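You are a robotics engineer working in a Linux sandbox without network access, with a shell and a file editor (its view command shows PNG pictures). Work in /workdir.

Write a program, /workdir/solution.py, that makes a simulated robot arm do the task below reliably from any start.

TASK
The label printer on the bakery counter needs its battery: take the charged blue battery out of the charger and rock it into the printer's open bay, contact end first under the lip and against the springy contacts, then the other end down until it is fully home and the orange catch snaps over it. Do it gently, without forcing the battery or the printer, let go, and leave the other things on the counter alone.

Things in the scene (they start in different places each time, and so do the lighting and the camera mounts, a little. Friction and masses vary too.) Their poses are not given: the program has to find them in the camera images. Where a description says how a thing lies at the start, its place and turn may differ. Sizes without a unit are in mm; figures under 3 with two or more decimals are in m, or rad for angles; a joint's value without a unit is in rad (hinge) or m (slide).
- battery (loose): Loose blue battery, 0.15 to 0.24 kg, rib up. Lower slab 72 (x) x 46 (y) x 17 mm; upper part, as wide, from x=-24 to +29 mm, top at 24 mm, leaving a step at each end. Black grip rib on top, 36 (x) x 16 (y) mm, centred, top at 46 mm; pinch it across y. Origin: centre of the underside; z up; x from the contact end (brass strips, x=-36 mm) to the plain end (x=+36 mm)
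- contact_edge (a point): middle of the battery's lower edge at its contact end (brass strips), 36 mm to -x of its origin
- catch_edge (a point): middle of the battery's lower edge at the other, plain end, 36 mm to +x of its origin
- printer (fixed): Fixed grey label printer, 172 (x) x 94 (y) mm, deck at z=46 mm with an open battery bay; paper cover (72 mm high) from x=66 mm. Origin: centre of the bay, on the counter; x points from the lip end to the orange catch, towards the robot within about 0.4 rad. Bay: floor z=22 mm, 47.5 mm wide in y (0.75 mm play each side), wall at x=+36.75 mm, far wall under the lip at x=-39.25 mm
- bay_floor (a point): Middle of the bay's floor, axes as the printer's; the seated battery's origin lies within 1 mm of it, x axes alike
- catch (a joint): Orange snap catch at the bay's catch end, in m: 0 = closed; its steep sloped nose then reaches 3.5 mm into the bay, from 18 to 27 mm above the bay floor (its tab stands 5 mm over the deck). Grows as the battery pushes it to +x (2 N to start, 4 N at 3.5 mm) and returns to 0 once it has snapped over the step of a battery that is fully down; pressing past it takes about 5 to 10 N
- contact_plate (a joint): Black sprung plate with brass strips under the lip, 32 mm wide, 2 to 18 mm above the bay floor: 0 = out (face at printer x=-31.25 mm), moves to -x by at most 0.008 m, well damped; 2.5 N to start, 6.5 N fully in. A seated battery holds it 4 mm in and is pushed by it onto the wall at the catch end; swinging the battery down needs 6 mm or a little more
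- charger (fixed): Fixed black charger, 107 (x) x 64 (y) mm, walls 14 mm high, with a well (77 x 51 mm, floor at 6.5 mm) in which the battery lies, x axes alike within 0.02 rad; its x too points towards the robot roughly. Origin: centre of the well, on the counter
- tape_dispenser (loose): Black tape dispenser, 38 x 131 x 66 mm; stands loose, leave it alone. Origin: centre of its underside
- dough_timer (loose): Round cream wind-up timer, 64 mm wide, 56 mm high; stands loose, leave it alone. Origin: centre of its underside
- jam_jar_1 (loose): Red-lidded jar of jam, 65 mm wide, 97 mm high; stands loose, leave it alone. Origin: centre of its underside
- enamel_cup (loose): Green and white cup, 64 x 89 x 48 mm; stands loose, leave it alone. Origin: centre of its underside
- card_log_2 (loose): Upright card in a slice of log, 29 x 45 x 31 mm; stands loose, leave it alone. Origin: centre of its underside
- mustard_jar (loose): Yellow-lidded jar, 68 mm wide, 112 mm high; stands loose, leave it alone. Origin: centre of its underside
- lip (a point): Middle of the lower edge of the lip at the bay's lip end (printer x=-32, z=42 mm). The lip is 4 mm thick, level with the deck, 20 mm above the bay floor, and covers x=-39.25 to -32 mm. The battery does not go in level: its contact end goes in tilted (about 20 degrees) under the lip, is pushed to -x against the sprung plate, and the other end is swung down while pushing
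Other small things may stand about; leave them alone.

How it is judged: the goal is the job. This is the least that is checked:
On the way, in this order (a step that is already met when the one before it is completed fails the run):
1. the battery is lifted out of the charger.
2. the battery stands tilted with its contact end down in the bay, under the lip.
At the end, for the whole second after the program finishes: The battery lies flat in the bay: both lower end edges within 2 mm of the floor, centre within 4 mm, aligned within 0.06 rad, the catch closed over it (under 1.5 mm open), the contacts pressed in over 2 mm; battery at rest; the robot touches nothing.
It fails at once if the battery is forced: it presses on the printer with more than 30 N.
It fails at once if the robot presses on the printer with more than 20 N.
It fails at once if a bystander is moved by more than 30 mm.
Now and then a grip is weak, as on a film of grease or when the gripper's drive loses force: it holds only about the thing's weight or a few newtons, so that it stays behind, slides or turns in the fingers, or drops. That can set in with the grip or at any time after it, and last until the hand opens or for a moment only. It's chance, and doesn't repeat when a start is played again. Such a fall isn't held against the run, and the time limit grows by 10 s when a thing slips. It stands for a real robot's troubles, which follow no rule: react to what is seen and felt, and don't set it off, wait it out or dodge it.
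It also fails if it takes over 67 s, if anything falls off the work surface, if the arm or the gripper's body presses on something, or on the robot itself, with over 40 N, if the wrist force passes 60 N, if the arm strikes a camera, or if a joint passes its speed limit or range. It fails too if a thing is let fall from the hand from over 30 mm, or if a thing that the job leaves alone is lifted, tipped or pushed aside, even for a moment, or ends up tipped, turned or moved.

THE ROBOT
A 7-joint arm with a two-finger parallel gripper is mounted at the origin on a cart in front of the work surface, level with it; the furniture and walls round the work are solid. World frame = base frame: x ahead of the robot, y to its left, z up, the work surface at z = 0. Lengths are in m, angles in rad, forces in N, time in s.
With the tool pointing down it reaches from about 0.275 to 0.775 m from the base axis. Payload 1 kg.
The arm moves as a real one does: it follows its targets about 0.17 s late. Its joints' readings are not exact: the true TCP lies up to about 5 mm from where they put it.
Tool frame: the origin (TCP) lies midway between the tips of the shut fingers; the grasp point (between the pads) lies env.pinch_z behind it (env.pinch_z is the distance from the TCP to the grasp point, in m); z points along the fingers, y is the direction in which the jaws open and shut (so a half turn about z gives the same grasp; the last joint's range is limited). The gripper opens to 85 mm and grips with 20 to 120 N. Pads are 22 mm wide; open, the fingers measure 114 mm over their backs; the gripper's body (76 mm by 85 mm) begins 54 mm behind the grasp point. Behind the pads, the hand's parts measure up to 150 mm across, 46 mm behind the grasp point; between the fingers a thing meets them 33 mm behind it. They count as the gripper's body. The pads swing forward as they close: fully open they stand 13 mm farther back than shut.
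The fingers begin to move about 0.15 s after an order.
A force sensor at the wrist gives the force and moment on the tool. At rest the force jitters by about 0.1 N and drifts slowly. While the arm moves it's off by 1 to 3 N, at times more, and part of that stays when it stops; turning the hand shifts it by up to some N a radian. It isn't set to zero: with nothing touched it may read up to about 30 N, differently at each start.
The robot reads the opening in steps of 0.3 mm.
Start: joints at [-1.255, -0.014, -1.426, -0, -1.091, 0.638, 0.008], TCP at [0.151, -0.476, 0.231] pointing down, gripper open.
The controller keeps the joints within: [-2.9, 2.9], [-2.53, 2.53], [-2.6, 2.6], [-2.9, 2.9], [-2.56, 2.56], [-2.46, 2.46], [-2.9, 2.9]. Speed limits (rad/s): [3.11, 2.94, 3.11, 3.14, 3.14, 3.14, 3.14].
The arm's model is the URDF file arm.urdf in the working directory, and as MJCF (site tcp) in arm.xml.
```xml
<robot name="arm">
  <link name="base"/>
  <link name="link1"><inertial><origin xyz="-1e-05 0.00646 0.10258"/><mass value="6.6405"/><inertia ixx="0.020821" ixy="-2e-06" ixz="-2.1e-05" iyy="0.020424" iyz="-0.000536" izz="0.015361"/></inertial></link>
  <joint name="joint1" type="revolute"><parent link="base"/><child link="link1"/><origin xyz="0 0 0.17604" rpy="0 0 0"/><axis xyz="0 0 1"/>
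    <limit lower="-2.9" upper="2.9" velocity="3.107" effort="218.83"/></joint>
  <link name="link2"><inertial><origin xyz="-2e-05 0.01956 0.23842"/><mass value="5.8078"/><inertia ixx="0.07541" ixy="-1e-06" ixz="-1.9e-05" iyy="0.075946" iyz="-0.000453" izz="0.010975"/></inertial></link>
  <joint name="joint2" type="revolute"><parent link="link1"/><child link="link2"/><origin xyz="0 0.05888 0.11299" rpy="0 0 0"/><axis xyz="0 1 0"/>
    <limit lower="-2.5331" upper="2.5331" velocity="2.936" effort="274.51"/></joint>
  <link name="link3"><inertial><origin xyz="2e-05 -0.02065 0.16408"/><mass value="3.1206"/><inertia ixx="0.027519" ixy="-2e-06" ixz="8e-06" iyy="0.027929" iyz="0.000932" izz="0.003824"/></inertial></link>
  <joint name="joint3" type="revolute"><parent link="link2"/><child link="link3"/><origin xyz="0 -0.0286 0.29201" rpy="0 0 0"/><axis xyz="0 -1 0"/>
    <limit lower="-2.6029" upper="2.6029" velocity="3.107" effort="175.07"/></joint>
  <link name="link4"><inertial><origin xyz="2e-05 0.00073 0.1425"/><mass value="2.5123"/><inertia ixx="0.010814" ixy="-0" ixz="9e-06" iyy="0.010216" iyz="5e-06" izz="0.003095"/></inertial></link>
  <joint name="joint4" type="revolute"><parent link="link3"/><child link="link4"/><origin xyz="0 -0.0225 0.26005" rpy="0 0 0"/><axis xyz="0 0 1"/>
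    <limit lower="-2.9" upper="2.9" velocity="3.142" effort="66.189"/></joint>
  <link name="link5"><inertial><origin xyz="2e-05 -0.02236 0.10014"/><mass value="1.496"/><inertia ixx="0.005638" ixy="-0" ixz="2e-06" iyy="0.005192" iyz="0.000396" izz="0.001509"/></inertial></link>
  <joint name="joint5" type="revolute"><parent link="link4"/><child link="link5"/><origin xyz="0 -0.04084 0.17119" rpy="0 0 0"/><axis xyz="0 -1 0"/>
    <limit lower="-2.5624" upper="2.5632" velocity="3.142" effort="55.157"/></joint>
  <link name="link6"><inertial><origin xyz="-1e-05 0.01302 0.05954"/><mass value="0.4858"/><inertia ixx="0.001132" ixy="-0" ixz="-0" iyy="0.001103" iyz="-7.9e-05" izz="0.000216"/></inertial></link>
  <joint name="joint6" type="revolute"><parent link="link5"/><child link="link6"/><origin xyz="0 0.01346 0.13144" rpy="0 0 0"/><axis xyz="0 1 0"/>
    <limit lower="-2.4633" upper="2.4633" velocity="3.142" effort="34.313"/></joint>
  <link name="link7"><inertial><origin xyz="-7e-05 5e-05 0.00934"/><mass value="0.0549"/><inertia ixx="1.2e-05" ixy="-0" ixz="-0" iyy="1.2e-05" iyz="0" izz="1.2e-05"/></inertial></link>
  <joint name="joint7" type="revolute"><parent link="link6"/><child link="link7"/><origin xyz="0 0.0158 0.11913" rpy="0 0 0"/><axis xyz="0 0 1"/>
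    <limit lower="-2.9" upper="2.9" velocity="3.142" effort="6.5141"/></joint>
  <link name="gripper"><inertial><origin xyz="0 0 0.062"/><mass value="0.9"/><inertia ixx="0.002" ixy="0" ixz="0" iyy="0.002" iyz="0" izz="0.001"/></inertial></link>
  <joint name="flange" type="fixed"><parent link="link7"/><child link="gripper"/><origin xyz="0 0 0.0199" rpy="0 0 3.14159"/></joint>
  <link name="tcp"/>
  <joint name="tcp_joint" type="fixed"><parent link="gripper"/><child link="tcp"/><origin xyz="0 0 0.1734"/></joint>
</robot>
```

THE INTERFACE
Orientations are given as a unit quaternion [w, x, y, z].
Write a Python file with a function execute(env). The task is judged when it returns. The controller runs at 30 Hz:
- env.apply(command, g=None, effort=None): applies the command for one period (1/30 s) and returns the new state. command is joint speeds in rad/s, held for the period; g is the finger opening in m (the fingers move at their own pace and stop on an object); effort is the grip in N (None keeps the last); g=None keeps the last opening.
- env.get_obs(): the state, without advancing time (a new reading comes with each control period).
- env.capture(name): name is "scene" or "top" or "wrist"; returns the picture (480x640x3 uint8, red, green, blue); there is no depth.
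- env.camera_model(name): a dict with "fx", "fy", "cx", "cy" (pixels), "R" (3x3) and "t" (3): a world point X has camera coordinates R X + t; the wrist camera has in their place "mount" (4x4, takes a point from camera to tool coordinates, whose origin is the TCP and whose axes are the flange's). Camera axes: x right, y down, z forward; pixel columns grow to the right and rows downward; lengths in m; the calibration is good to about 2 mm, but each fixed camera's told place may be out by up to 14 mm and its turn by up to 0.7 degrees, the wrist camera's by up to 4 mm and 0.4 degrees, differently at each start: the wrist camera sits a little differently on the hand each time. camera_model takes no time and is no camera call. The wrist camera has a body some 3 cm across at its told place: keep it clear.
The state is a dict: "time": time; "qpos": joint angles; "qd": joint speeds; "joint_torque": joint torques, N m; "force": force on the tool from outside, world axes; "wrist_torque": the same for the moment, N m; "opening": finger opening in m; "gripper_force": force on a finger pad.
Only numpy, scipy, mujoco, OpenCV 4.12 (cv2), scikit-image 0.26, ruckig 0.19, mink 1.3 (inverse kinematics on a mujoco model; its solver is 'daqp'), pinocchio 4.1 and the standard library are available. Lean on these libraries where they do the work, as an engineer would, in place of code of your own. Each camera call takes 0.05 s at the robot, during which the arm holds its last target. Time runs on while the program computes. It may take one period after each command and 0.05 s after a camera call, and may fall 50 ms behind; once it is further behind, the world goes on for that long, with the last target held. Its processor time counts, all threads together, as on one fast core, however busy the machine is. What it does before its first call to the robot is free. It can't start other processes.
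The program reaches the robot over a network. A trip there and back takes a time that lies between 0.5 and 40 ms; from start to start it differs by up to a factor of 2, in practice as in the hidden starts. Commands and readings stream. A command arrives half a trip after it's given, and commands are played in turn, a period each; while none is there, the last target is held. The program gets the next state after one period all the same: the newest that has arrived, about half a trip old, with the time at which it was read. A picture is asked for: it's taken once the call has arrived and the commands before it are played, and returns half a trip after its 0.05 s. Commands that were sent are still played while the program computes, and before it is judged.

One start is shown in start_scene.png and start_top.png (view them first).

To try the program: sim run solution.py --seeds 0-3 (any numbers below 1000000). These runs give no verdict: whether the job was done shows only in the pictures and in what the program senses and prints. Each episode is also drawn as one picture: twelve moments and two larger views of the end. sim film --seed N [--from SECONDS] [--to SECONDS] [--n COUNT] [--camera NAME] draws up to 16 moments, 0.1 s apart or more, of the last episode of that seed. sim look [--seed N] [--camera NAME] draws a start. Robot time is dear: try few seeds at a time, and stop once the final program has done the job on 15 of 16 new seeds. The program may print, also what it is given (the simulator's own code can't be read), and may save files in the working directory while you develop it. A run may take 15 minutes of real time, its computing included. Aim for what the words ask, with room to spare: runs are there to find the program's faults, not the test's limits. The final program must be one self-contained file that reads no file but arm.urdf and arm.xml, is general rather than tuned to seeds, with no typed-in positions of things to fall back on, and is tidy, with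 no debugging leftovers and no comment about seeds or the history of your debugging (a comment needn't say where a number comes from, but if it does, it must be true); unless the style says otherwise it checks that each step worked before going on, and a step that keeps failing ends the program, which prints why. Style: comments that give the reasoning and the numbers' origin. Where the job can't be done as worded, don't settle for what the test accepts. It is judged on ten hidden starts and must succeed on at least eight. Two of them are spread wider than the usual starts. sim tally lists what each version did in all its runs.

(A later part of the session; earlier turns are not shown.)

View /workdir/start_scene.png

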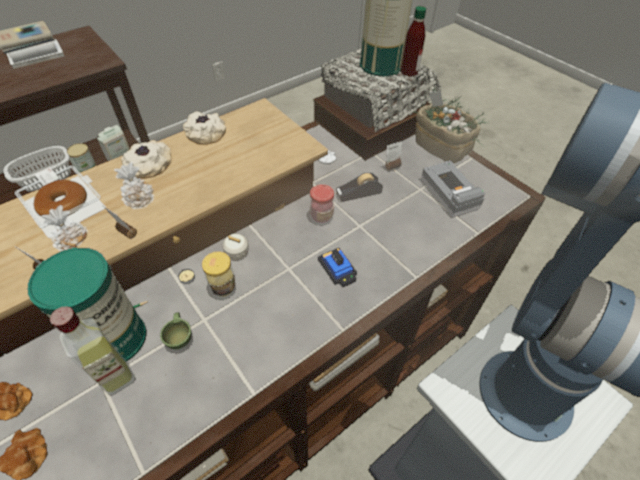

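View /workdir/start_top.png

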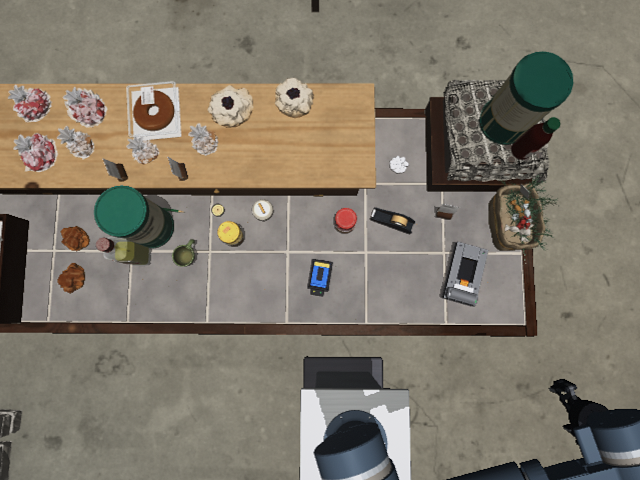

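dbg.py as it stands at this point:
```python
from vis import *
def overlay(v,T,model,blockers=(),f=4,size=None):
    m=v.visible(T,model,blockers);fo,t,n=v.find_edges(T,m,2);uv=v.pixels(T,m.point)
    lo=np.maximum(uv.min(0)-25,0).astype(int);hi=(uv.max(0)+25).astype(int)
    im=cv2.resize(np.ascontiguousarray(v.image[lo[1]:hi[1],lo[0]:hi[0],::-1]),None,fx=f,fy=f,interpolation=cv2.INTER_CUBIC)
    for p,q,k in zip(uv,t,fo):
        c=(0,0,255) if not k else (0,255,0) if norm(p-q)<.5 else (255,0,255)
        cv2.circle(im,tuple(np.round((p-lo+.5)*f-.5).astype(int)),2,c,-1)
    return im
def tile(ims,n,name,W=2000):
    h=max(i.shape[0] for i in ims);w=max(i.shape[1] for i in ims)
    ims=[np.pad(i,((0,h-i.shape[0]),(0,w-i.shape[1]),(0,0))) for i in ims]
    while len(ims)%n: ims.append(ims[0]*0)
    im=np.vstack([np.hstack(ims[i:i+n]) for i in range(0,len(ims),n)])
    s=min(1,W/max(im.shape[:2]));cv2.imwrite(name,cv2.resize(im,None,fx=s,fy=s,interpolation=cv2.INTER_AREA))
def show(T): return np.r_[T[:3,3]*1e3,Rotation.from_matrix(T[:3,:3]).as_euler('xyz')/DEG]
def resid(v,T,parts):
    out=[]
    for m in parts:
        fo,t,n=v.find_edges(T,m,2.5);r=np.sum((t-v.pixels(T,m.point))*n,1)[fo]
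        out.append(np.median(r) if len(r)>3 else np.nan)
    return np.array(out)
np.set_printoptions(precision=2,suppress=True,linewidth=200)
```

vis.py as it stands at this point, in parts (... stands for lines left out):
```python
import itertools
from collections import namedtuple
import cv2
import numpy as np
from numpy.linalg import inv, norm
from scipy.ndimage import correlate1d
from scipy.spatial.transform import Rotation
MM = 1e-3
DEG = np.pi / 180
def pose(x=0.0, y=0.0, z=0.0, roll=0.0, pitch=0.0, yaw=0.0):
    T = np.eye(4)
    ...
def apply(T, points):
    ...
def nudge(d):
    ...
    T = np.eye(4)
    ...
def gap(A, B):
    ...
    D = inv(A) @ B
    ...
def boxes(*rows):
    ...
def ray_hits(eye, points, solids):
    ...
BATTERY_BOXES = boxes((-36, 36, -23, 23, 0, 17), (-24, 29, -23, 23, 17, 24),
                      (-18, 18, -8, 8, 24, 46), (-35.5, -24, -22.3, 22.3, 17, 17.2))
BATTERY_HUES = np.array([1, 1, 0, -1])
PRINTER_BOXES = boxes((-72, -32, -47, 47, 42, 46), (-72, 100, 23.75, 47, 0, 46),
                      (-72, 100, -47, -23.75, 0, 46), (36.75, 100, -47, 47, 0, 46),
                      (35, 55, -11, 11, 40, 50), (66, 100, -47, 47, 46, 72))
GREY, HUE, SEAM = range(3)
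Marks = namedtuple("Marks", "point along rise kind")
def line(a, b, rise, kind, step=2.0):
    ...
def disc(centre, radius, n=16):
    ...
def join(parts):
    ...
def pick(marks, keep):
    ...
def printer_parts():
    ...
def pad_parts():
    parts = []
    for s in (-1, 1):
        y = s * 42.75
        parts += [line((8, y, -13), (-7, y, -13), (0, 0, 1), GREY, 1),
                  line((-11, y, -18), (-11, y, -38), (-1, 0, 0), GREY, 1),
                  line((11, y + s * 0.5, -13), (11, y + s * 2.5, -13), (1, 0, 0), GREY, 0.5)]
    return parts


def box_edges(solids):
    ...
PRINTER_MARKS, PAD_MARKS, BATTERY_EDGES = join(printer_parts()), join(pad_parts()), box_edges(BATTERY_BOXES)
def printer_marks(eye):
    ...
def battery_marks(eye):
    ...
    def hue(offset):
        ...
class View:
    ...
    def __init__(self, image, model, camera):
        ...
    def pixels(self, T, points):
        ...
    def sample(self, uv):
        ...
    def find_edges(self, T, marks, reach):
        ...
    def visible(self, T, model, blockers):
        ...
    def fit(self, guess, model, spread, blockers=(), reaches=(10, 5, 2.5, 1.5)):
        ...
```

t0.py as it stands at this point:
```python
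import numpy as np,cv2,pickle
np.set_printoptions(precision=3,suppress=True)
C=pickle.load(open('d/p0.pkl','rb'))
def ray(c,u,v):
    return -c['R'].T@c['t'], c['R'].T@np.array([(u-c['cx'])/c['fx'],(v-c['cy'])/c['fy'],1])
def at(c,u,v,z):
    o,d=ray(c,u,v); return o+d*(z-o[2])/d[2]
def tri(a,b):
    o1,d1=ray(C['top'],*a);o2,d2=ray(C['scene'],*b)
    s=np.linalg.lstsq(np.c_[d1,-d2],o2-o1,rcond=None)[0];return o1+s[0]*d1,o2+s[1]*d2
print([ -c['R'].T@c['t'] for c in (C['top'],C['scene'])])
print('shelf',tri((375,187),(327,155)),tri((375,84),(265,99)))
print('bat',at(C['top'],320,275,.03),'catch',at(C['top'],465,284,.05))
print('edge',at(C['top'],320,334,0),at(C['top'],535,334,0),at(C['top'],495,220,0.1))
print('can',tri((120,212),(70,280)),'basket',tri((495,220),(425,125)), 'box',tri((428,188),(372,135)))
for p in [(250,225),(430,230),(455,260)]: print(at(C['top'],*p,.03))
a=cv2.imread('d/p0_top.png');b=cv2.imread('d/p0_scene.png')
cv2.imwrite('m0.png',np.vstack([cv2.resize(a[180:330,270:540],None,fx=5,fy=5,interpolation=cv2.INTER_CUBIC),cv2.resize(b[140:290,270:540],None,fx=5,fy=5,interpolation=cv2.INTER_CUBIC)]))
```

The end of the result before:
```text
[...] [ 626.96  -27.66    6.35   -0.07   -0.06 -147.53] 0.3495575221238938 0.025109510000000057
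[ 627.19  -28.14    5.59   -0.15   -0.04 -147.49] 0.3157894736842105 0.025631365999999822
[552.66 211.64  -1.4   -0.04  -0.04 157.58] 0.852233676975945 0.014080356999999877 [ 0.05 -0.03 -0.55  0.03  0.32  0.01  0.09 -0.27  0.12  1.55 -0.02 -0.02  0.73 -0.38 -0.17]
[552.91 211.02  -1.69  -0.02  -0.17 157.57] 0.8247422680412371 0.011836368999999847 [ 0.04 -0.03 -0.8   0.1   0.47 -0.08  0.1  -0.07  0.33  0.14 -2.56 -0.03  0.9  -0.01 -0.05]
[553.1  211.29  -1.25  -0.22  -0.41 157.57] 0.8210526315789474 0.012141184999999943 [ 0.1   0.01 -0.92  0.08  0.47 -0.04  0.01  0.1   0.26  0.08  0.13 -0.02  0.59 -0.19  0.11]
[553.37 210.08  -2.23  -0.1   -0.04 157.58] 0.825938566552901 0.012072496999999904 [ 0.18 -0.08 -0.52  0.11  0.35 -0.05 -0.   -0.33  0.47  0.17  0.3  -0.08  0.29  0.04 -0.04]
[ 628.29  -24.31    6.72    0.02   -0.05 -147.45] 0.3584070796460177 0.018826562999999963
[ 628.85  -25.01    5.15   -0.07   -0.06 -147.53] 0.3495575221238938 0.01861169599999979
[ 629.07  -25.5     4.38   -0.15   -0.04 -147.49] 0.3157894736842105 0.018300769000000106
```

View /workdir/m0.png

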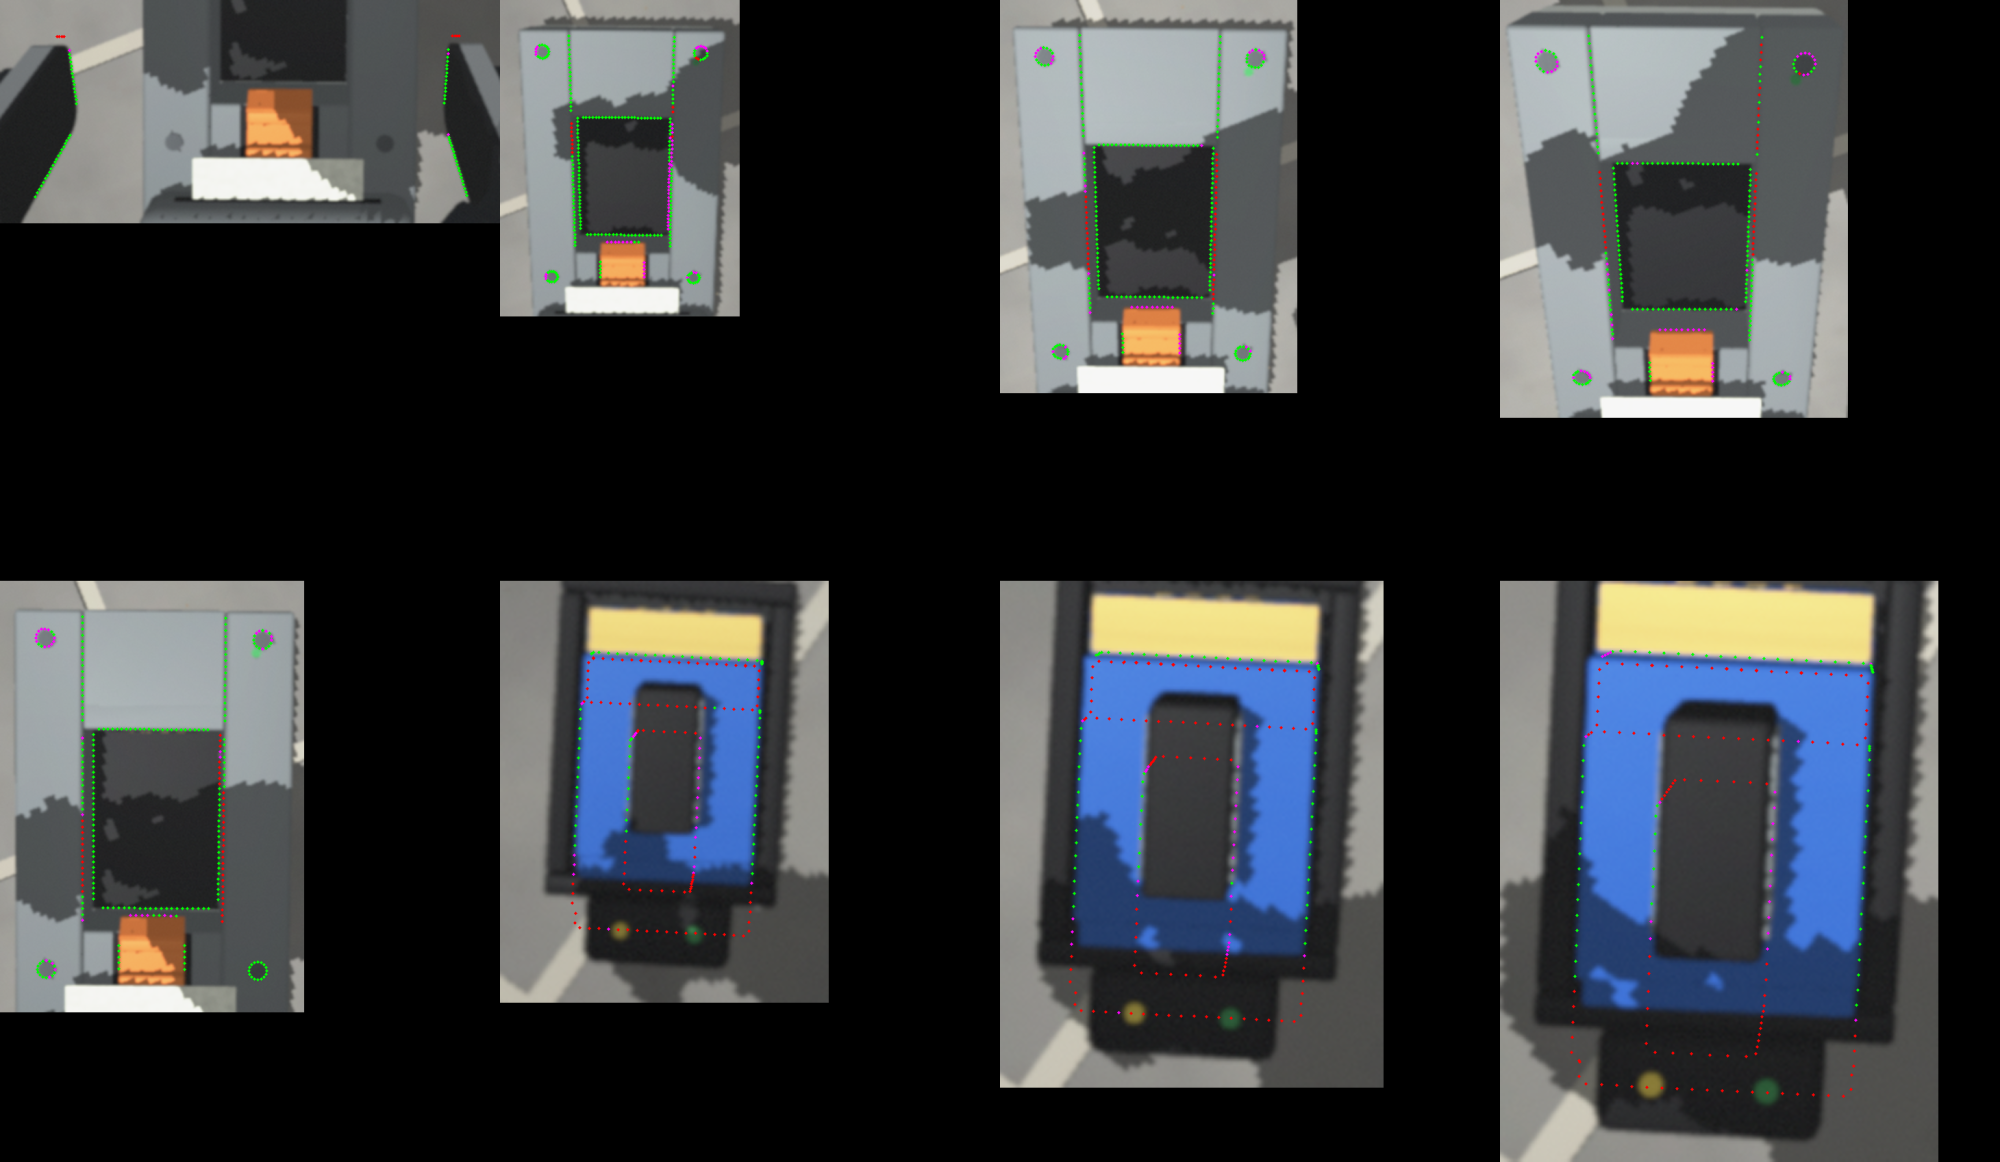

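```bash
cd /workdir; python - <<'E'
s=open('vis.py').read()
s=s.replace("line((-11, y, -18), (-11, y, -38)","line((-10.2, y, -18), (-10.2, y, -38)").replace("line((11, y + s * 0.5, -13), (11, y + s * 2.5, -13)","line((10.2, y + s * 0.8, -13), (10.2, y + s * 2.8, -13)")
s+='''
    def on_plane(self, uv, height):
        """Where the rays through the pixels meet the level plane at `height`."""
        rays = np.c_[(uv - self.centre) / self.focal, np.ones(len(uv))] @ self.camera[:3, :3].T
        eye = self.camera[:3, 3]
        return eye + rays * ((height - eye[2]) / rays[:, 2:])

    def mask(self, colour):
        return cv2.inRange(cv2.cvtColor(self.image, cv2.COLOR_RGB2HSV), *colour)

    def blobs(self, colour, height, area):
        """The pixels of each patch of this colour that is in reach and has an area (mm2) in this range."""
        mask = cv2.morphologyEx(self.mask(colour), cv2.MORPH_CLOSE, np.ones((3, 3), np.uint8))
        for outline in cv2.findContours(mask, cv2.RETR_EXTERNAL, cv2.CHAIN_APPROX_NONE)[0]:
            if len(outline) >= 8:
                rim = self.on_plane(outline[:, 0], height)[:, :2]
                hull = cv2.convexHull((rim / MM).astype(np.float32))
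                if area[0] < cv2.contourArea(hull) < area[1] and rim[:, 0].mean() > 0 and 0.25 < norm(rim.mean(0)) < 0.85:
                    yield rim


BLUE = ((100, 130, 35), (122, 255, 255))
YELLOW = ((17, 70, 60), (34, 255, 255))
ORANGE = ((5, 120, 70), (21, 255, 255))


def spot_battery(view, height):
    """Rough, level pose of the battery whose top is at about `height`; None if it is not seen."""
    yellow = view.on_plane(np.argwhere(view.mask(YELLOW))[:, ::-1], height)[:, :2]
    best, most = None, 0
    for rim in view.blobs(BLUE, height, (1000, 6500)):
        centre, sides, angle = cv2.minAreaRect((rim / MM).astype(np.float32))
        for yaw in angle * DEG + np.arange(4) * np.pi / 2:
            T = pose(*np.multiply(centre, MM), height - 24 * MM, yaw=yaw)
            local = (yellow - T[:2, 3]) @ T[:2, :2] / MM
            count = np.sum((local[:, 0] > -48) & (local[:, 0] < -20) & (np.abs(local[:, 1]) < 22))
            if count > most:
                ends = np.r_[(rim - T[:2, 3]) @ T[:2, 0] / MM,
                             local[(local[:, 0] > -48) & (local[:, 0] < -20) & (np.abs(local[:, 1]) < 22), 0]]
                best, most = T @ pose(x=np.mean(np.percentile(ends, [2, 98])) * MM), count
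    return best


def patch(xs, ys, z):
    return np.array(list(itertools.product(xs, ys, [z])), float) * MM


def spot_printer(view):
    """Rough pose of the printer: an orange patch with a dark bay before it and a white label behind."""
    bay = patch(np.arange(-24, 25, 6), np.arange(-20, 21, 5), 34)
    deck = np.r_[patch(np.arange(-60, 31, 8), (-40, -33, -27, 27, 33, 40), 46), patch((-60, -50, -40), (-16, 0, 16), 46)]
    label = patch((56, 60), np.arange(-24, 25, 6), 57)
    best, top = None, 0.0
    for rim in view.blobs(ORANGE, 49 * MM, (120, 1000)):
        centre = (rim.min(0) + rim.max(0)) / 2
        yaws = np.arctan2(-centre[1], -centre[0]) + np.arange(-75, 76, 1.5) * DEG
        poses = [pose(*centre, yaw=yaw) @ pose(x=-43 * MM) for yaw in yaws]
        dark, grey, white = (np.log(view.sample(np.array([view.pixels(T, p) for T in poses]))[..., 0] + 10).mean(1)
                             for p in (bay, deck, label))
        score = np.where(white > grey - 0.3, grey - dark + 0.3 * (white - grey), 0)
        if score.max() > max(top, 0.3):
            best, top = poses[score.argmax()], score.max()
    return best
'''
open('vis.py','w').write(s)
E
cat > t4.py <<'E'
from dbg import *
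import pickle,time
c=pickle.load(open('d/p0.pkl','rb'))
def cam(m):
    T=np.eye(4);T[:3,:3]=m['R'];T[:3,3]=m['t'];return inv(T)
shots,cm,log=pickle.load(open('d/p1.pkl','rb'))
ims=[]
for f in [f'pics/look_{i}.png' for i in range(1,13)]+['start_top.png','d/p0_top.png']:
    im=cv2.imread(f);v=View(im[...,::-1].copy(),c['top'],cam(c['top']))
    t=time.process_time();B=spot_battery(v,.0305);P=spot_printer(v);print(show(B),show(P),time.process_time()-t)
    im=cv2.resize(im,None,fx=2,fy=2)
    for T,r in((B,patch((-36,36),(-23,23),24)),(P,patch((-72,100),(-47,47),46))):
        cv2.polylines(im,[np.round(v.pixels(T,r)[[0,1,3]]*2).astype(np.int32)],False,(0,0,255))
    ims.append(im[340:640,400:1040])
tile(ims,3,'m0.png')
ims=[]
v=View(shots[0][0],cm,cm['mount']);T,sh=v.fit(np.eye(4),lambda e:PAD_MARKS,[.005]*3+[1e-4]*3,reaches=(22,10,4,2));print(show(T),sh,resid(v,T,pad_parts()))
V=[View(s[0],cm,s[1]@inv(T)@cm['mount']) for s in shots]
for v in V[3:7]: print(show(spot_printer(v)))
for v in V[:3]:
    g=spot_battery(v,.0305);g2,sh=v.fit(g,battery_marks,[.02]*3+[.2,.2,.2]);print(show(g),show(g2),sh)
    ims.append(overlay(v,g2,battery_marks,f=5))
tile(ims,3,'m1.png')
E
python t4.py
```

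View /workdir/m0.png

View /workdir/m1.png

```text
[ 488.13  168.39    6.5     0.      0.   -168.73] [ 528.13 -259.31    0.      0.      0.   -162.69] 0.0878272710000001
[ 498.24 -216.51    6.5     0.      0.    162.11] [576.75 147.25   0.     0.     0.   162.17] 0.07864037199999996
[556.86 219.62   6.5    0.     0.   155.89] [ 573.46 -140.8     0.      0.      0.   -178.48] 0.055645080999999985
[ 614.82 -227.45    6.5     0.      0.   -174.64] [474.13 216.15   0.     0.     0.   164.26] 0.07473083400000013
[634.79 311.56   6.5    0.     0.   141.18] [ 533.3  -292.53    0.      0.      0.    166.6 ] 0.06874848400000011
[ 559.64 -142.1     6.5     0.      0.    170.29] [542.95 190.5    0.     0.     0.   172.88] 0.03557768100000014
[ 577.23  261.28    6.5     0.      0.   -165.92] [ 561.46 -182.53    0.      0.      0.    164.77] 0.05515180400000008
[ 519.9  -138.62    6.5     0.      0.    175.58] [ 532.93  181.58    0.      0.      0.   -165.34] 0.054312302999999895
[ 607.47  177.7     6.5     0.      0.   -143.52] [ 530.09  -67.41    0.      0.      0.   -170.67] 0.04926692799999999
[ 535.2   -67.36    6.5     0.      0.   -159.71] [556.99 218.33   0.     0.     0.   166.41] 0.06972587699999999
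[ 556.97 -196.2     6.5     0.      0.    138.  ] [577.74 241.37   0.     0.     0.   159.03] 0.09053460699999993
[595.82 221.71   6.5    0.     0.   141.21] [ 566.84 -143.44    0.      0.      0.    161.63] 0.09753321800000014
[483.57 116.61   6.5    0.     0.   169.69] [ 497.8  -322.67    0.      0.      0.    159.58] 0.05586277800000006
[ 647.69  -22.25    6.5     0.      0.   -147.61] [565.93 210.66   0.     0.     0.   159.73] 0.106776977
[-3.51  1.04 -1.95  0.   -0.   -0.  ] 0.9358974358974359 [-0.06  0.05 -1.79  0.42 -0.22   nan]
[555.28 211.68   0.     0.     0.   158.8 ]
[555.18 209.73   0.     0.     0.   157.21]
[556.09 209.62   0.     0.     0.   157.16]
[555.19 208.97   0.     0.     0.   157.14]
[ 640.63  -16.22    6.5     0.      0.   -147.38] [ 640.56  -16.28    7.6    -0.42    2.46 -147.52] 0.7477876106194691
[ 641.75  -16.87    6.5     0.      0.   -147.32] [ 641.15  -16.98    6.09   -0.47    1.81 -147.46] 0.7433628318584071
[ 642.52  -17.07    6.5     0.      0.   -147.07] [ 641.27  -17.59    5.09   -0.43    0.86 -147.5 ] 0.76
```

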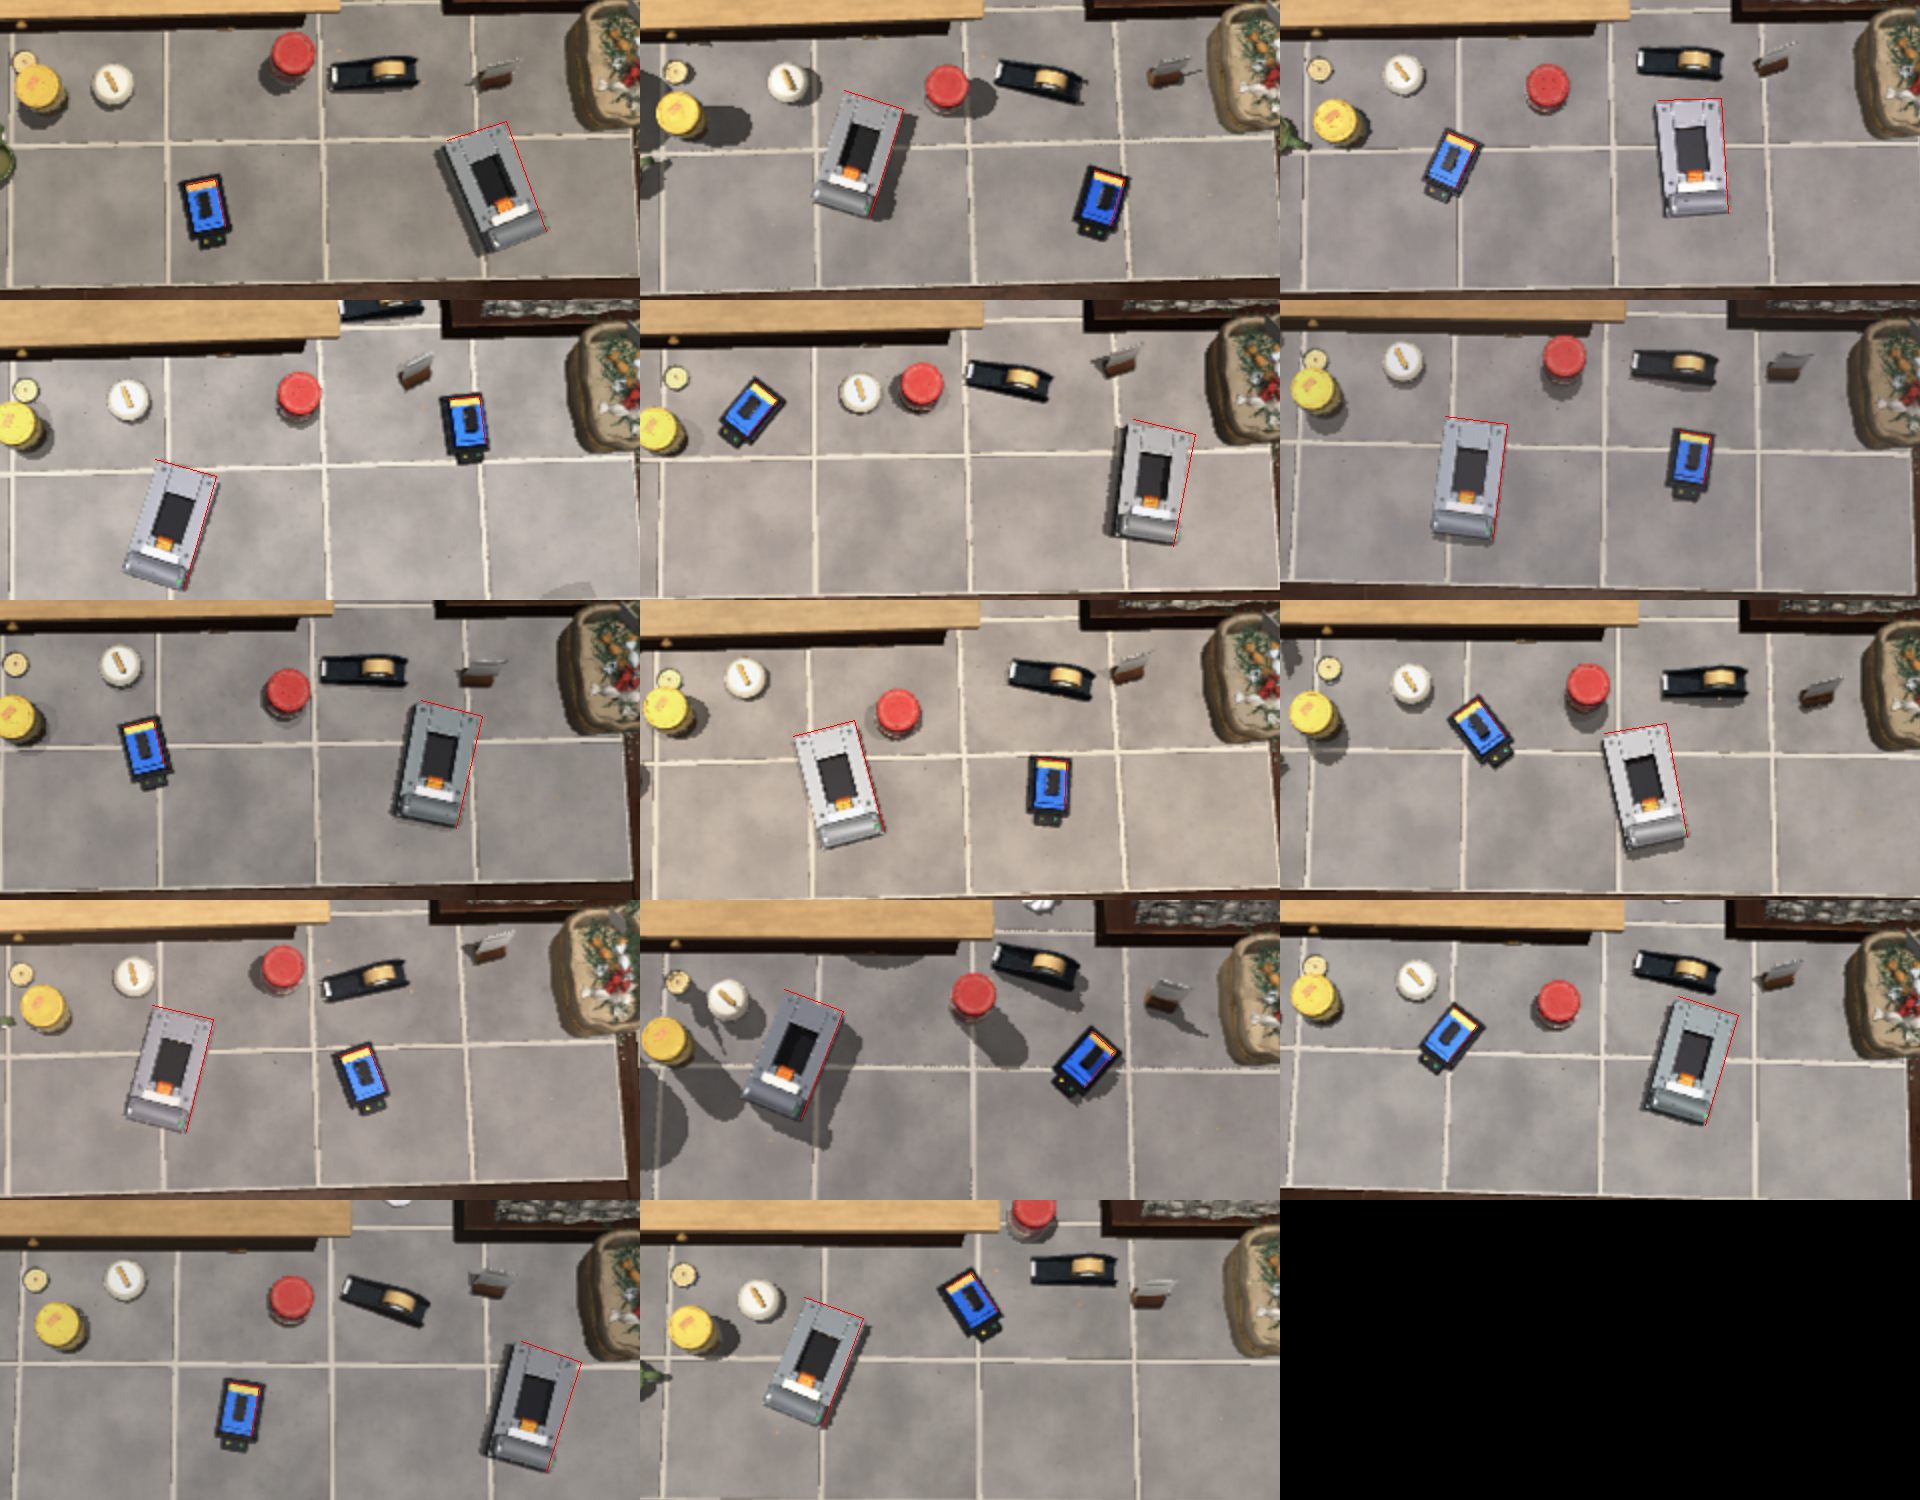

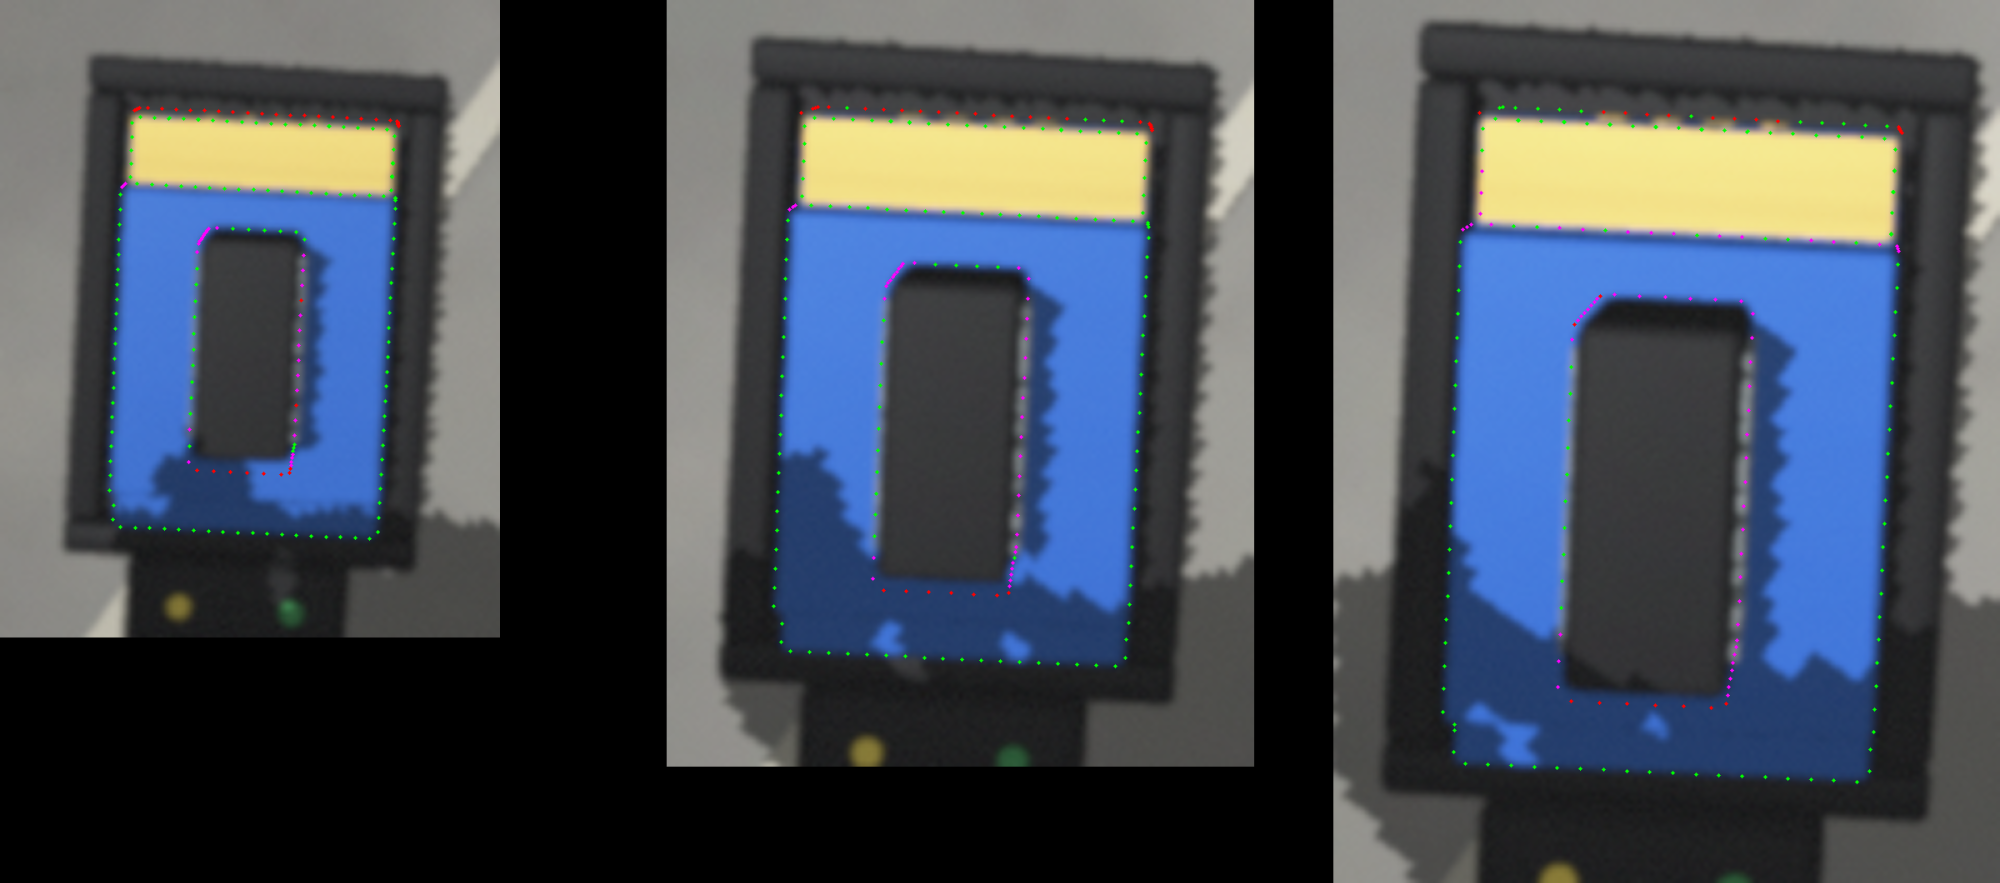

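```bash
cd /workdir; cat > ctl.py <<'E'


import mink
import mujoco
import ruckig
from collections import deque

DT = 1 / 30
LAG = 6


class Mishap(Exception):
    pass


class GiveUp(Exception):
    pass


def blend(A, B, u):
    d = gap(A, B)
    return A @ nudge(d * u)


def profile(start, end, speed, acceleration):
    """Jerk-limited straight path, one sample per period."""
    n = len(start)
    plan, trajectory = ruckig.InputParameter(n), ruckig.Trajectory(n)
    plan.current_position, plan.target_position = list(start), list(end)
    plan.max_velocity, plan.max_acceleration = list(speed), list(acceleration)
    plan.max_jerk = list(np.multiply(acceleration, 8))
    plan.synchronization = ruckig.Synchronization.Phase
    ruckig.Ruckig(n).calculate(plan, trajectory)
    times = np.minimum(np.arange(DT, trajectory.duration + DT, DT), trajectory.duration)
    return [np.array(trajectory.at_time(t)[0]) for t in times]


class Arm:
    def __init__(self, env):
        model = mujoco.MjModel.from_xml_path("arm.xml")
        self.solver, self.reader = mink.Configuration(model), mink.Configuration(model)
        self.reach = mink.FrameTask("tcp", "site", position_cost=1.0, orientation_cost=0.3)
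        self.posture = mink.PostureTask(model, cost=[0, 1e-3, 1e-3, 1e-3, 1e-3, 1e-3, 0])
        self.limits = [mink.ConfigurationLimit(model, min_distance_from_limits=0.03)]
        self.env, self.state = env, env.get_obs()
        self.home = np.array(self.state["qpos"])
        self.posture.set_target(self.home)
        self.q = self.home.copy()
        self.target = self.forward(self.q)
        self.sent = deque([self.target] * LAG, LAG)
        self.trim = np.zeros(3)
        self.readings = deque(maxlen=8)
        self.zero = np.zeros(6)
        self.opening = self.effort = None

    def forward(self, q):
        self.reader.update(np.asarray(q))
        return self.reader.get_transform_frame_to_world("tcp", "site").as_matrix()

    def tcp(self):
        return self.forward(self.state["qpos"])

    def solve(self, T, q, rounds, damping=1e-8):
        self.solver.update(q)
        self.reach.set_target(mink.SE3.from_matrix(T))
        for _ in range(rounds):
            v = mink.solve_ik(self.solver, [self.reach, self.posture], DT, "daqp", damping, limits=self.limits)
            self.solver.integrate_inplace(v / max(1, np.abs(v).max() * DT / 0.2), DT)
        return self.solver.q.copy()

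    def send(self, q):
        speed = (q - self.q) / DT
        speed /= max(1, np.abs(speed).max() / 2.2)
        self.q = self.q + speed * DT
        self.state = self.env.apply(speed, self.opening, self.effort)
        self.readings.append(np.r_[self.state["force"], self.state["wrist_torque"]])
        self.sent.append(self.target)

    def step(self, T):
        behind = self.sent[0][:3, 3]
        if norm(T[:3, 3] - behind) < 4 * MM:
            self.trim = np.clip(self.trim + 2.0 * DT * (behind - self.tcp()[:3, 3]), -2 * MM, 2 * MM)
        else:
            self.trim *= 0.9
        self.target = T
        self.send(self.solve(pose(*self.trim) @ T, self.q, 2))

    def wait(self, seconds):
        for _ in range(round(seconds / DT)):
            self.step(self.target)

    def settle(self):
        self.wait(0.3)
        for _ in range(15):
            if np.abs(self.state["qd"]).max() < 0.012:
                break
            self.step(self.target)

    def tare(self):
        self.zero = np.mean(self.readings, 0)

    def load(self):
        return np.mean(list(self.readings)[-2:], 0) - self.zero

    def travel(self, T):
        seed = self.home.copy()
        seed[0], seed[6] = np.arctan2(T[1, 3], T[0, 3]), 0
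        goal = self.solve(T, seed, 30)
        miss = gap(self.forward(goal), T)
        if norm(miss[:3]) > 2 * MM or norm(miss[3:]) > 2 * DEG:
            raise GiveUp(f"the arm cannot take up the pose needed at {T[:3, 3].round(3)}")
        self.trim[:] = 0
        for q in profile(self.q, goal, [1.1] * 6 + [1.8], [1.8] * 6 + [3.5]):
            self.target = self.forward(q)
            self.send(q)

    def move(self, T, speed=0.15, limit=None):
        """Straight move; returns False if it stopped on a force above `limit`."""
        A = self.target
        d = gap(A, T)
        length = max(norm(d[:3]), 0.15 * norm(d[3:]), 1e-6)
        for s in profile([0], [length], [speed], [0.5]):
            self.step(A @ nudge(d * s[0] / length))
            if limit and norm(self.load()[:3]) > limit:
                self.target = self.tcp()
                self.wait(0.1)
                return False
        return True


LEAN = 15 * DEG
GRASP = pose(-2 * MM, 0, 29.5 * MM, pitch=LEAN + np.pi)
TILT = 26 * DEG
PUSHED = -38.5
CARRY_HEIGHT = 0.135


def in_bay(x, z, tilt):
    return pose(x * MM, 0, (22 + z) * MM, pitch=-tilt) @ pose(x=36 * MM)


def pushed(tilt):
    tip = np.interp(tilt, [0, 10 * DEG], [-36.3, PUSHED])
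    return in_bay(tip + 17 * np.sin(tilt), 0.6, tilt)


def raised(T, height):
    return pose(z=height) @ T


def bay_place(B):
    """(x, z, tilt) of the contact edge, the reverse of in_bay."""
    x, _, z = apply(B, np.array([-36 * MM, 0, 0])) / MM
    return x, z - 22, np.arcsin(B[2, 0])


HOVER = in_bay(-12, 33, TILT)


def finger_boxes(opening):
    y = opening / 2 / MM
    return boxes((-13, 13, y - 1, y + 11, -45, 1), (-13, 13, -y - 11, -y + 1, -45, 1),
                 (-15, 15, y - 1, y + 20, -45, -18), (-15, 15, -y - 20, -y + 1, -45, -18),
                 (-21, 21, -75, 75, -80, -38))


def spread(shift, tilt, turn):
    return np.r_[np.broadcast_to(shift, 3) * MM, np.broadcast_to(tilt, 2) * DEG, turn * DEG]


class Job:
    def __init__(self, env):
        self.env, self.arm = env, Arm(env)
        self.lens = env.camera_model("wrist")
        self.mount = np.array(self.lens["mount"])
        self.printer = self.held = None

    def say(self, text):
        print(f"{self.arm.state['time']:5.1f} s  {text}")

    def fixed_view(self, name):
        model = self.env.camera_model(name)
        world = np.eye(4)
        world[:3, :3], world[:3, 3] = model["R"], model["t"]
        return View(self.env.capture(name), model, inv(world))

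    def look(self):
        self.arm.settle()
        image = self.env.capture("wrist")
        self.arm.step(self.arm.target)
        return View(image, self.lens, self.arm.tcp() @ self.mount)

    def fingers(self):
        return self.arm.tcp(), finger_boxes(self.arm.state["opening"])

    def calibrate(self, view):
        tcp = self.arm.tcp()
        seen, share = view.fit(tcp, lambda eye: PAD_MARKS, spread(5, 0.01, 0.01), reaches=(22, 10, 4, 2))
        self.say(f"pads {gap(tcp, seen)[:3] / MM} {share:.2f}")
        if share > 0.6:
            self.mount = inv(seen) @ tcp @ self.mount
            view.camera = tcp @ self.mount
        return share > 0.6

    def find_printer(self, rough):
        self.arm.travel(raised(rough @ GRASP, 0.12))
        view = self.look()
        self.calibrate(view)
        rough = spot_printer(view)
        self.printer, share = view.fit(rough, printer_marks, spread(8, 0.5, 4), [self.fingers()])
        self.say(f"printer {self.printer[:3, 3] / MM} {share:.2f}")

    def find_battery(self, rough):
        self.arm.travel(raised(rough @ GRASP, 0.12))
        view = self.look()
        rough = spot_battery(view, rough[2, 3] + 24 * MM)
        battery, share = view.fit(rough, battery_marks, spread(10, 0.3, 5), [self.fingers()])
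        self.say(f"battery {battery[:3, 3] / MM} {share:.2f}")
        return battery

    def pick_up(self, battery):
        arm = self.arm
        arm.opening, arm.effort = 0.045, 80
        arm.move(raised(battery @ GRASP, 0.03))
        battery, share = self.look().fit(battery, battery_marks, spread(4, 0.3, 2), [self.fingers()])
        self.say(f"battery {battery[:3, 3] / MM} {share:.2f}")
        arm.tare()
        if not arm.move(battery @ GRASP, 0.05, limit=10):
            raise Mishap("fingers blocked")
        arm.wait(0.2)
        arm.opening = 0.0
        arm.wait(0.8)
        self.held = inv(arm.tcp()) @ battery
        self.say(f"closed {arm.state['opening']} {arm.state['gripper_force']} {arm.load()}")
        self.check_grip(self.look())
        arm.move(raised(arm.target, 0.02), 0.06)
        self.check_grip(self.look())

    def check_grip(self, view, extra=()):
        tcp = self.arm.tcp()
        seen, share = view.fit(tcp @ self.held, battery_marks, spread(3, 0.3, 1), [self.fingers(), *extra])
        d = gap(tcp @ self.held, seen)
        self.say(f"held {d[:3] / MM} {d[3:] / DEG} {share:.2f} {self.arm.state['opening']}")
        self.held = inv(tcp) @ seen

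    def hand_for(self, B):
        return self.printer @ B @ inv(self.held)

    def battery_now(self):
        return inv(self.printer) @ self.arm.tcp() @ self.held

    def align(self):
        arm = self.arm
        arm.move(raised(arm.target, CARRY_HEIGHT - (arm.target @ self.held)[2, 3]), 0.2)
        arm.travel(self.hand_for(raised(HOVER, CARRY_HEIGHT - 0.05)))
        for _ in range(2):
            arm.move(self.hand_for(HOVER), 0.12)
            view = self.look()
            self.check_grip(view)
            seen, share = view.fit(self.printer, printer_marks, spread(3, 0.3, 1),
                                   [self.fingers(), (arm.tcp() @ self.held, BATTERY_BOXES + [-MM, MM])], (7, 4, 2.5, 1.5))
            d = gap(self.printer, seen)
            self.say(f"printer {d[:3] / MM} {d[3:] / DEG} {share:.2f}")
            self.printer = seen
        arm.tare()

    def feed(self, waypoints, speed, ease, give):
        """Lead the battery through the waypoints, yielding to force."""
        arm = self.arm
        ends = np.array([[-36 * MM, 0, 0], [36 * MM, 0, 0]])
        marks = np.cumsum([0] + [norm(apply(A, ends) - apply(B, ends), axis=1).max() + 1e-6
                                 for A, B in itertools.pairwise(waypoints)])
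        s, rate, stalled = 0.0, 0.0, 0
        while s < marks[-1]:
            force = arm.load()[:3] @ self.printer[:3, :3]
            want = min(speed, np.sqrt(2 * 0.03 * (marks[-1] - s)) + 1 * MM) * np.clip((ease + 5 - norm(force)) / 5, -0.5, 1)
            rate = min(want, rate + 0.06 * DT)
            s = np.clip(s + rate * DT, 0, marks[-1])
            self.give += DT * 0.2 * MM * (force - np.clip(force, -np.array(give), give))
            self.give = np.clip(self.give, -2.5 * MM, 2.5 * MM)
            i = min(np.searchsorted(marks, s, "right"), len(marks) - 1)
            B = blend(waypoints[i - 1], waypoints[i], (s - marks[i - 1]) / (marks[i] - marks[i - 1]))
            arm.step(self.hand_for(pose(*self.give) @ B))
            stalled = stalled + 1 if norm(force) > ease + 3 else 0
            if stalled > 15:
                return False
        return True

    def insert(self):
        arm = self.arm
        self.give = np.zeros(3)
        low = in_bay(-21.5, 4, TILT)
        mouth = in_bay(-20, 20, TILT)
        ok = self.feed([HOVER, in_bay(-19, 27, TILT), mouth], 8 * MM, 3, (9, 2, 99))
        ok = ok and self.feed([mouth, low], 20 * MM, 4, (9, 2, 99))
        ok = ok and self.feed([low, in_bay(-25, 0.6, TILT), pushed(TILT)], 7 * MM, 10, (9, 2, 4))
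        self.check_grip(self.look(), [(self.printer, PRINTER_BOXES)])
        self.say(f"pushed {ok} {self.give / MM}")
        ok = ok and self.feed([pushed(t * DEG) for t in np.arange(26, -0.1, -1)], 12 * MM, 14, (11, 2, 99))
        self.say(f"swung {ok} {self.give / MM}")
        ok = ok and self.feed([pushed(0), raised(pushed(0), -3 * MM)], 2 * MM, 6, (11, 2, 99))
        self.check_grip(self.look(), [(self.printer, PRINTER_BOXES)])

    def release(self):
        arm = self.arm
        arm.opening = 0.045
        arm.wait(0.6)
        B = arm.tcp() @ self.held
        arm.move(raised(arm.target, 0.04))
        arm.opening = 0.085
        arm.wait(0.3)
        view = self.look()
        B, share = view.fit(B, battery_marks, spread(3, 2, 2), [self.fingers(), (self.printer, PRINTER_BOXES)])
        self.say(f"end {bay_place(inv(self.printer) @ B)} {share}")

    def run(self):
        top = self.fixed_view("top")
        battery, printer = spot_battery(top, 30.5 * MM), spot_printer(top)
        self.find_printer(printer)
        self.pick_up(self.find_battery(battery))
        self.align()
        self.insert()
        self.release()


def execute(env):
    Job(env).run()
E
cat > hook.py <<'E'

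# ---- development logging
import pickle, time as _t, traceback, hashlib
np.set_printoptions(precision=2,suppress=True,linewidth=200)
_execute=execute
LOG=dict(steps=[],fits=[],imgs=[])
_fit=View.fit
def _f(self,guess,model,spread,blockers=(),*a,**k):
    r=_fit(self,guess,model,spread,blockers,*a,**k)
    if not LOG['imgs'] or LOG['imgs'][-1] is not self.image: LOG['imgs'].append(self.image)
    LOG['fits'].append(dict(t=JOB.arm.state['time'],img=len(LOG['imgs'])-1,cam=self.camera.copy(),guess=guess,model=model.__name__,blockers=blockers,T=r[0],share=r[1],tcp=JOB.arm.tcp(),printer=JOB.printer));return r
View.fit=_f
_init=Job.__init__
def _i(self,env):
    global JOB;JOB=self;_init(self,env);LOG['lens']=self.lens
Job.__init__=_i
_send=Arm.send
def _s(self,q):
    _send(self,q);LOG['steps'].append((self.state,self.target,self.zero,JOB.printer,JOB.held,self.trim.copy(),getattr(JOB,'give',np.zeros(3)).copy()))
Arm.send=_s
def execute(env):
    for v in LOG.values():
        if isinstance(v,list): v.clear()
    tag=hashlib.md5(np.array(env.camera_model('top')['t']).tobytes()).hexdigest()[:4]
    print('tag',tag)
    try: _execute(env)
    except Exception: print(traceback.format_exc())
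    pickle.dump(LOG,open(f'd/log_{tag}.pkl','wb'))
E
cat > plot.py <<'E'
from dbg import *
import pickle,sys,mujoco
m=mujoco.MjModel.from_xml_path('arm.xml');d=mujoco.MjData(m)
def fk(q):
    d.qpos[:]=q;mujoco.mj_kinematics(m,d);T=np.eye(4);T[:3,:3]=d.site_xmat[0].reshape(3,3);T[:3,3]=d.site_xpos[0];return T
def place(B):
    x,y,z=apply(B,np.array([-.036,0,0]))/MM;return np.array([x,y,z-22,np.arcsin(B[2,0])/DEG,x-17*B[2,0]])
if __name__=='__main__':
  L=pickle.load(open(f'd/log_{sys.argv[1]}.pkl','rb'));t0,t1,n=float(sys.argv[2]),float(sys.argv[3]),int(sys.argv[4])
  print('t | x y z tilt tip | target | F | M | trim | give')
  for s,T,z,P,H,trim,give in L['steps'][::n]:
    if t0<s['time']<t1 and H is not None:
        print('%.2f'%s['time'],place(inv(P)@fk(s['qpos'])@H).round(1),place(inv(P)@T@H)[[0,2,3]].round(1),((s['force']-z[:3])@P[:3,:3]).round(1),(s['wrist_torque']-z[3:])@P[:3,:3],(trim@P[:3,:3]/MM).round(1),(give/MM).round(1),'%.1f %.0f'%(s['opening']*1e3,s['gripper_force']))
E
cat vis.py ctl.py hook.py > dev.py; sim run dev.py --seeds 0
```

```text
seed 0: ran (25.42 s)
  peaks (forces smoothed over 0.04 s; joint_speed as a share of its limit): {'wrist_N': 35.35, 'joint_speed': 0.54}
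  printed:
    tag bc4c
      2.9 s  pads [-3.44  1.09 -2.05] 0.92
      2.9 s  printer [553.63 210.79  -2.  ] 0.77
      4.9 s  battery [640.24 -17.46   5.91] 0.71
      6.3 s  battery [640.85 -17.81   4.01] 0.73
      8.2 s  closed 0.013932 81.78696155548096 [-3.85  0.19 14.46  0.51  0.28  0.15]
      8.6 s  held [-0.41  0.36 -0.03] [-0.   -0.1   0.03] 0.69 0.013932
      9.6 s  held [-0.02  0.08 -0.18] [-0.02 -0.06 -0.01] 0.77 0.013932
     13.6 s  held [ 0.1   0.01 -1.65] [ 0.01 -0.01  0.03] 0.76 0.013932
     13.6 s  printer [-0.08 -0.05 -0.57] [-0.01  0.01 -0.12] 0.77
     14.2 s  held [ 0.01 -0.01 -0.12] [-0.   -0.01  0.  ] 0.76 0.013932
     14.2 s  printer [-0.15 -0.17  0.43] [-0.02 -0.02 -0.01] 0.77
     19.5 s  held [-0.1   0.01  0.48] [0.01 0.   0.11] 0.61 0.013932
     19.5 s  pushed True [0. 0. 0.]
     21.7 s  swung False [0.08 0.04 0.  ]
     22.1 s  held [0.05 0.07 0.18] [ 0.01  0.   -0.16] 0.59 0.013932
     24.1 s  end (np.float64(-34.91661342329233), np.float64(3.4660564504987867), np.float64(0.17543482203936656)) 0.8363636363636363
seed 0 drawn, picture: /workdir/pics/film_3_0.png
1 run
```

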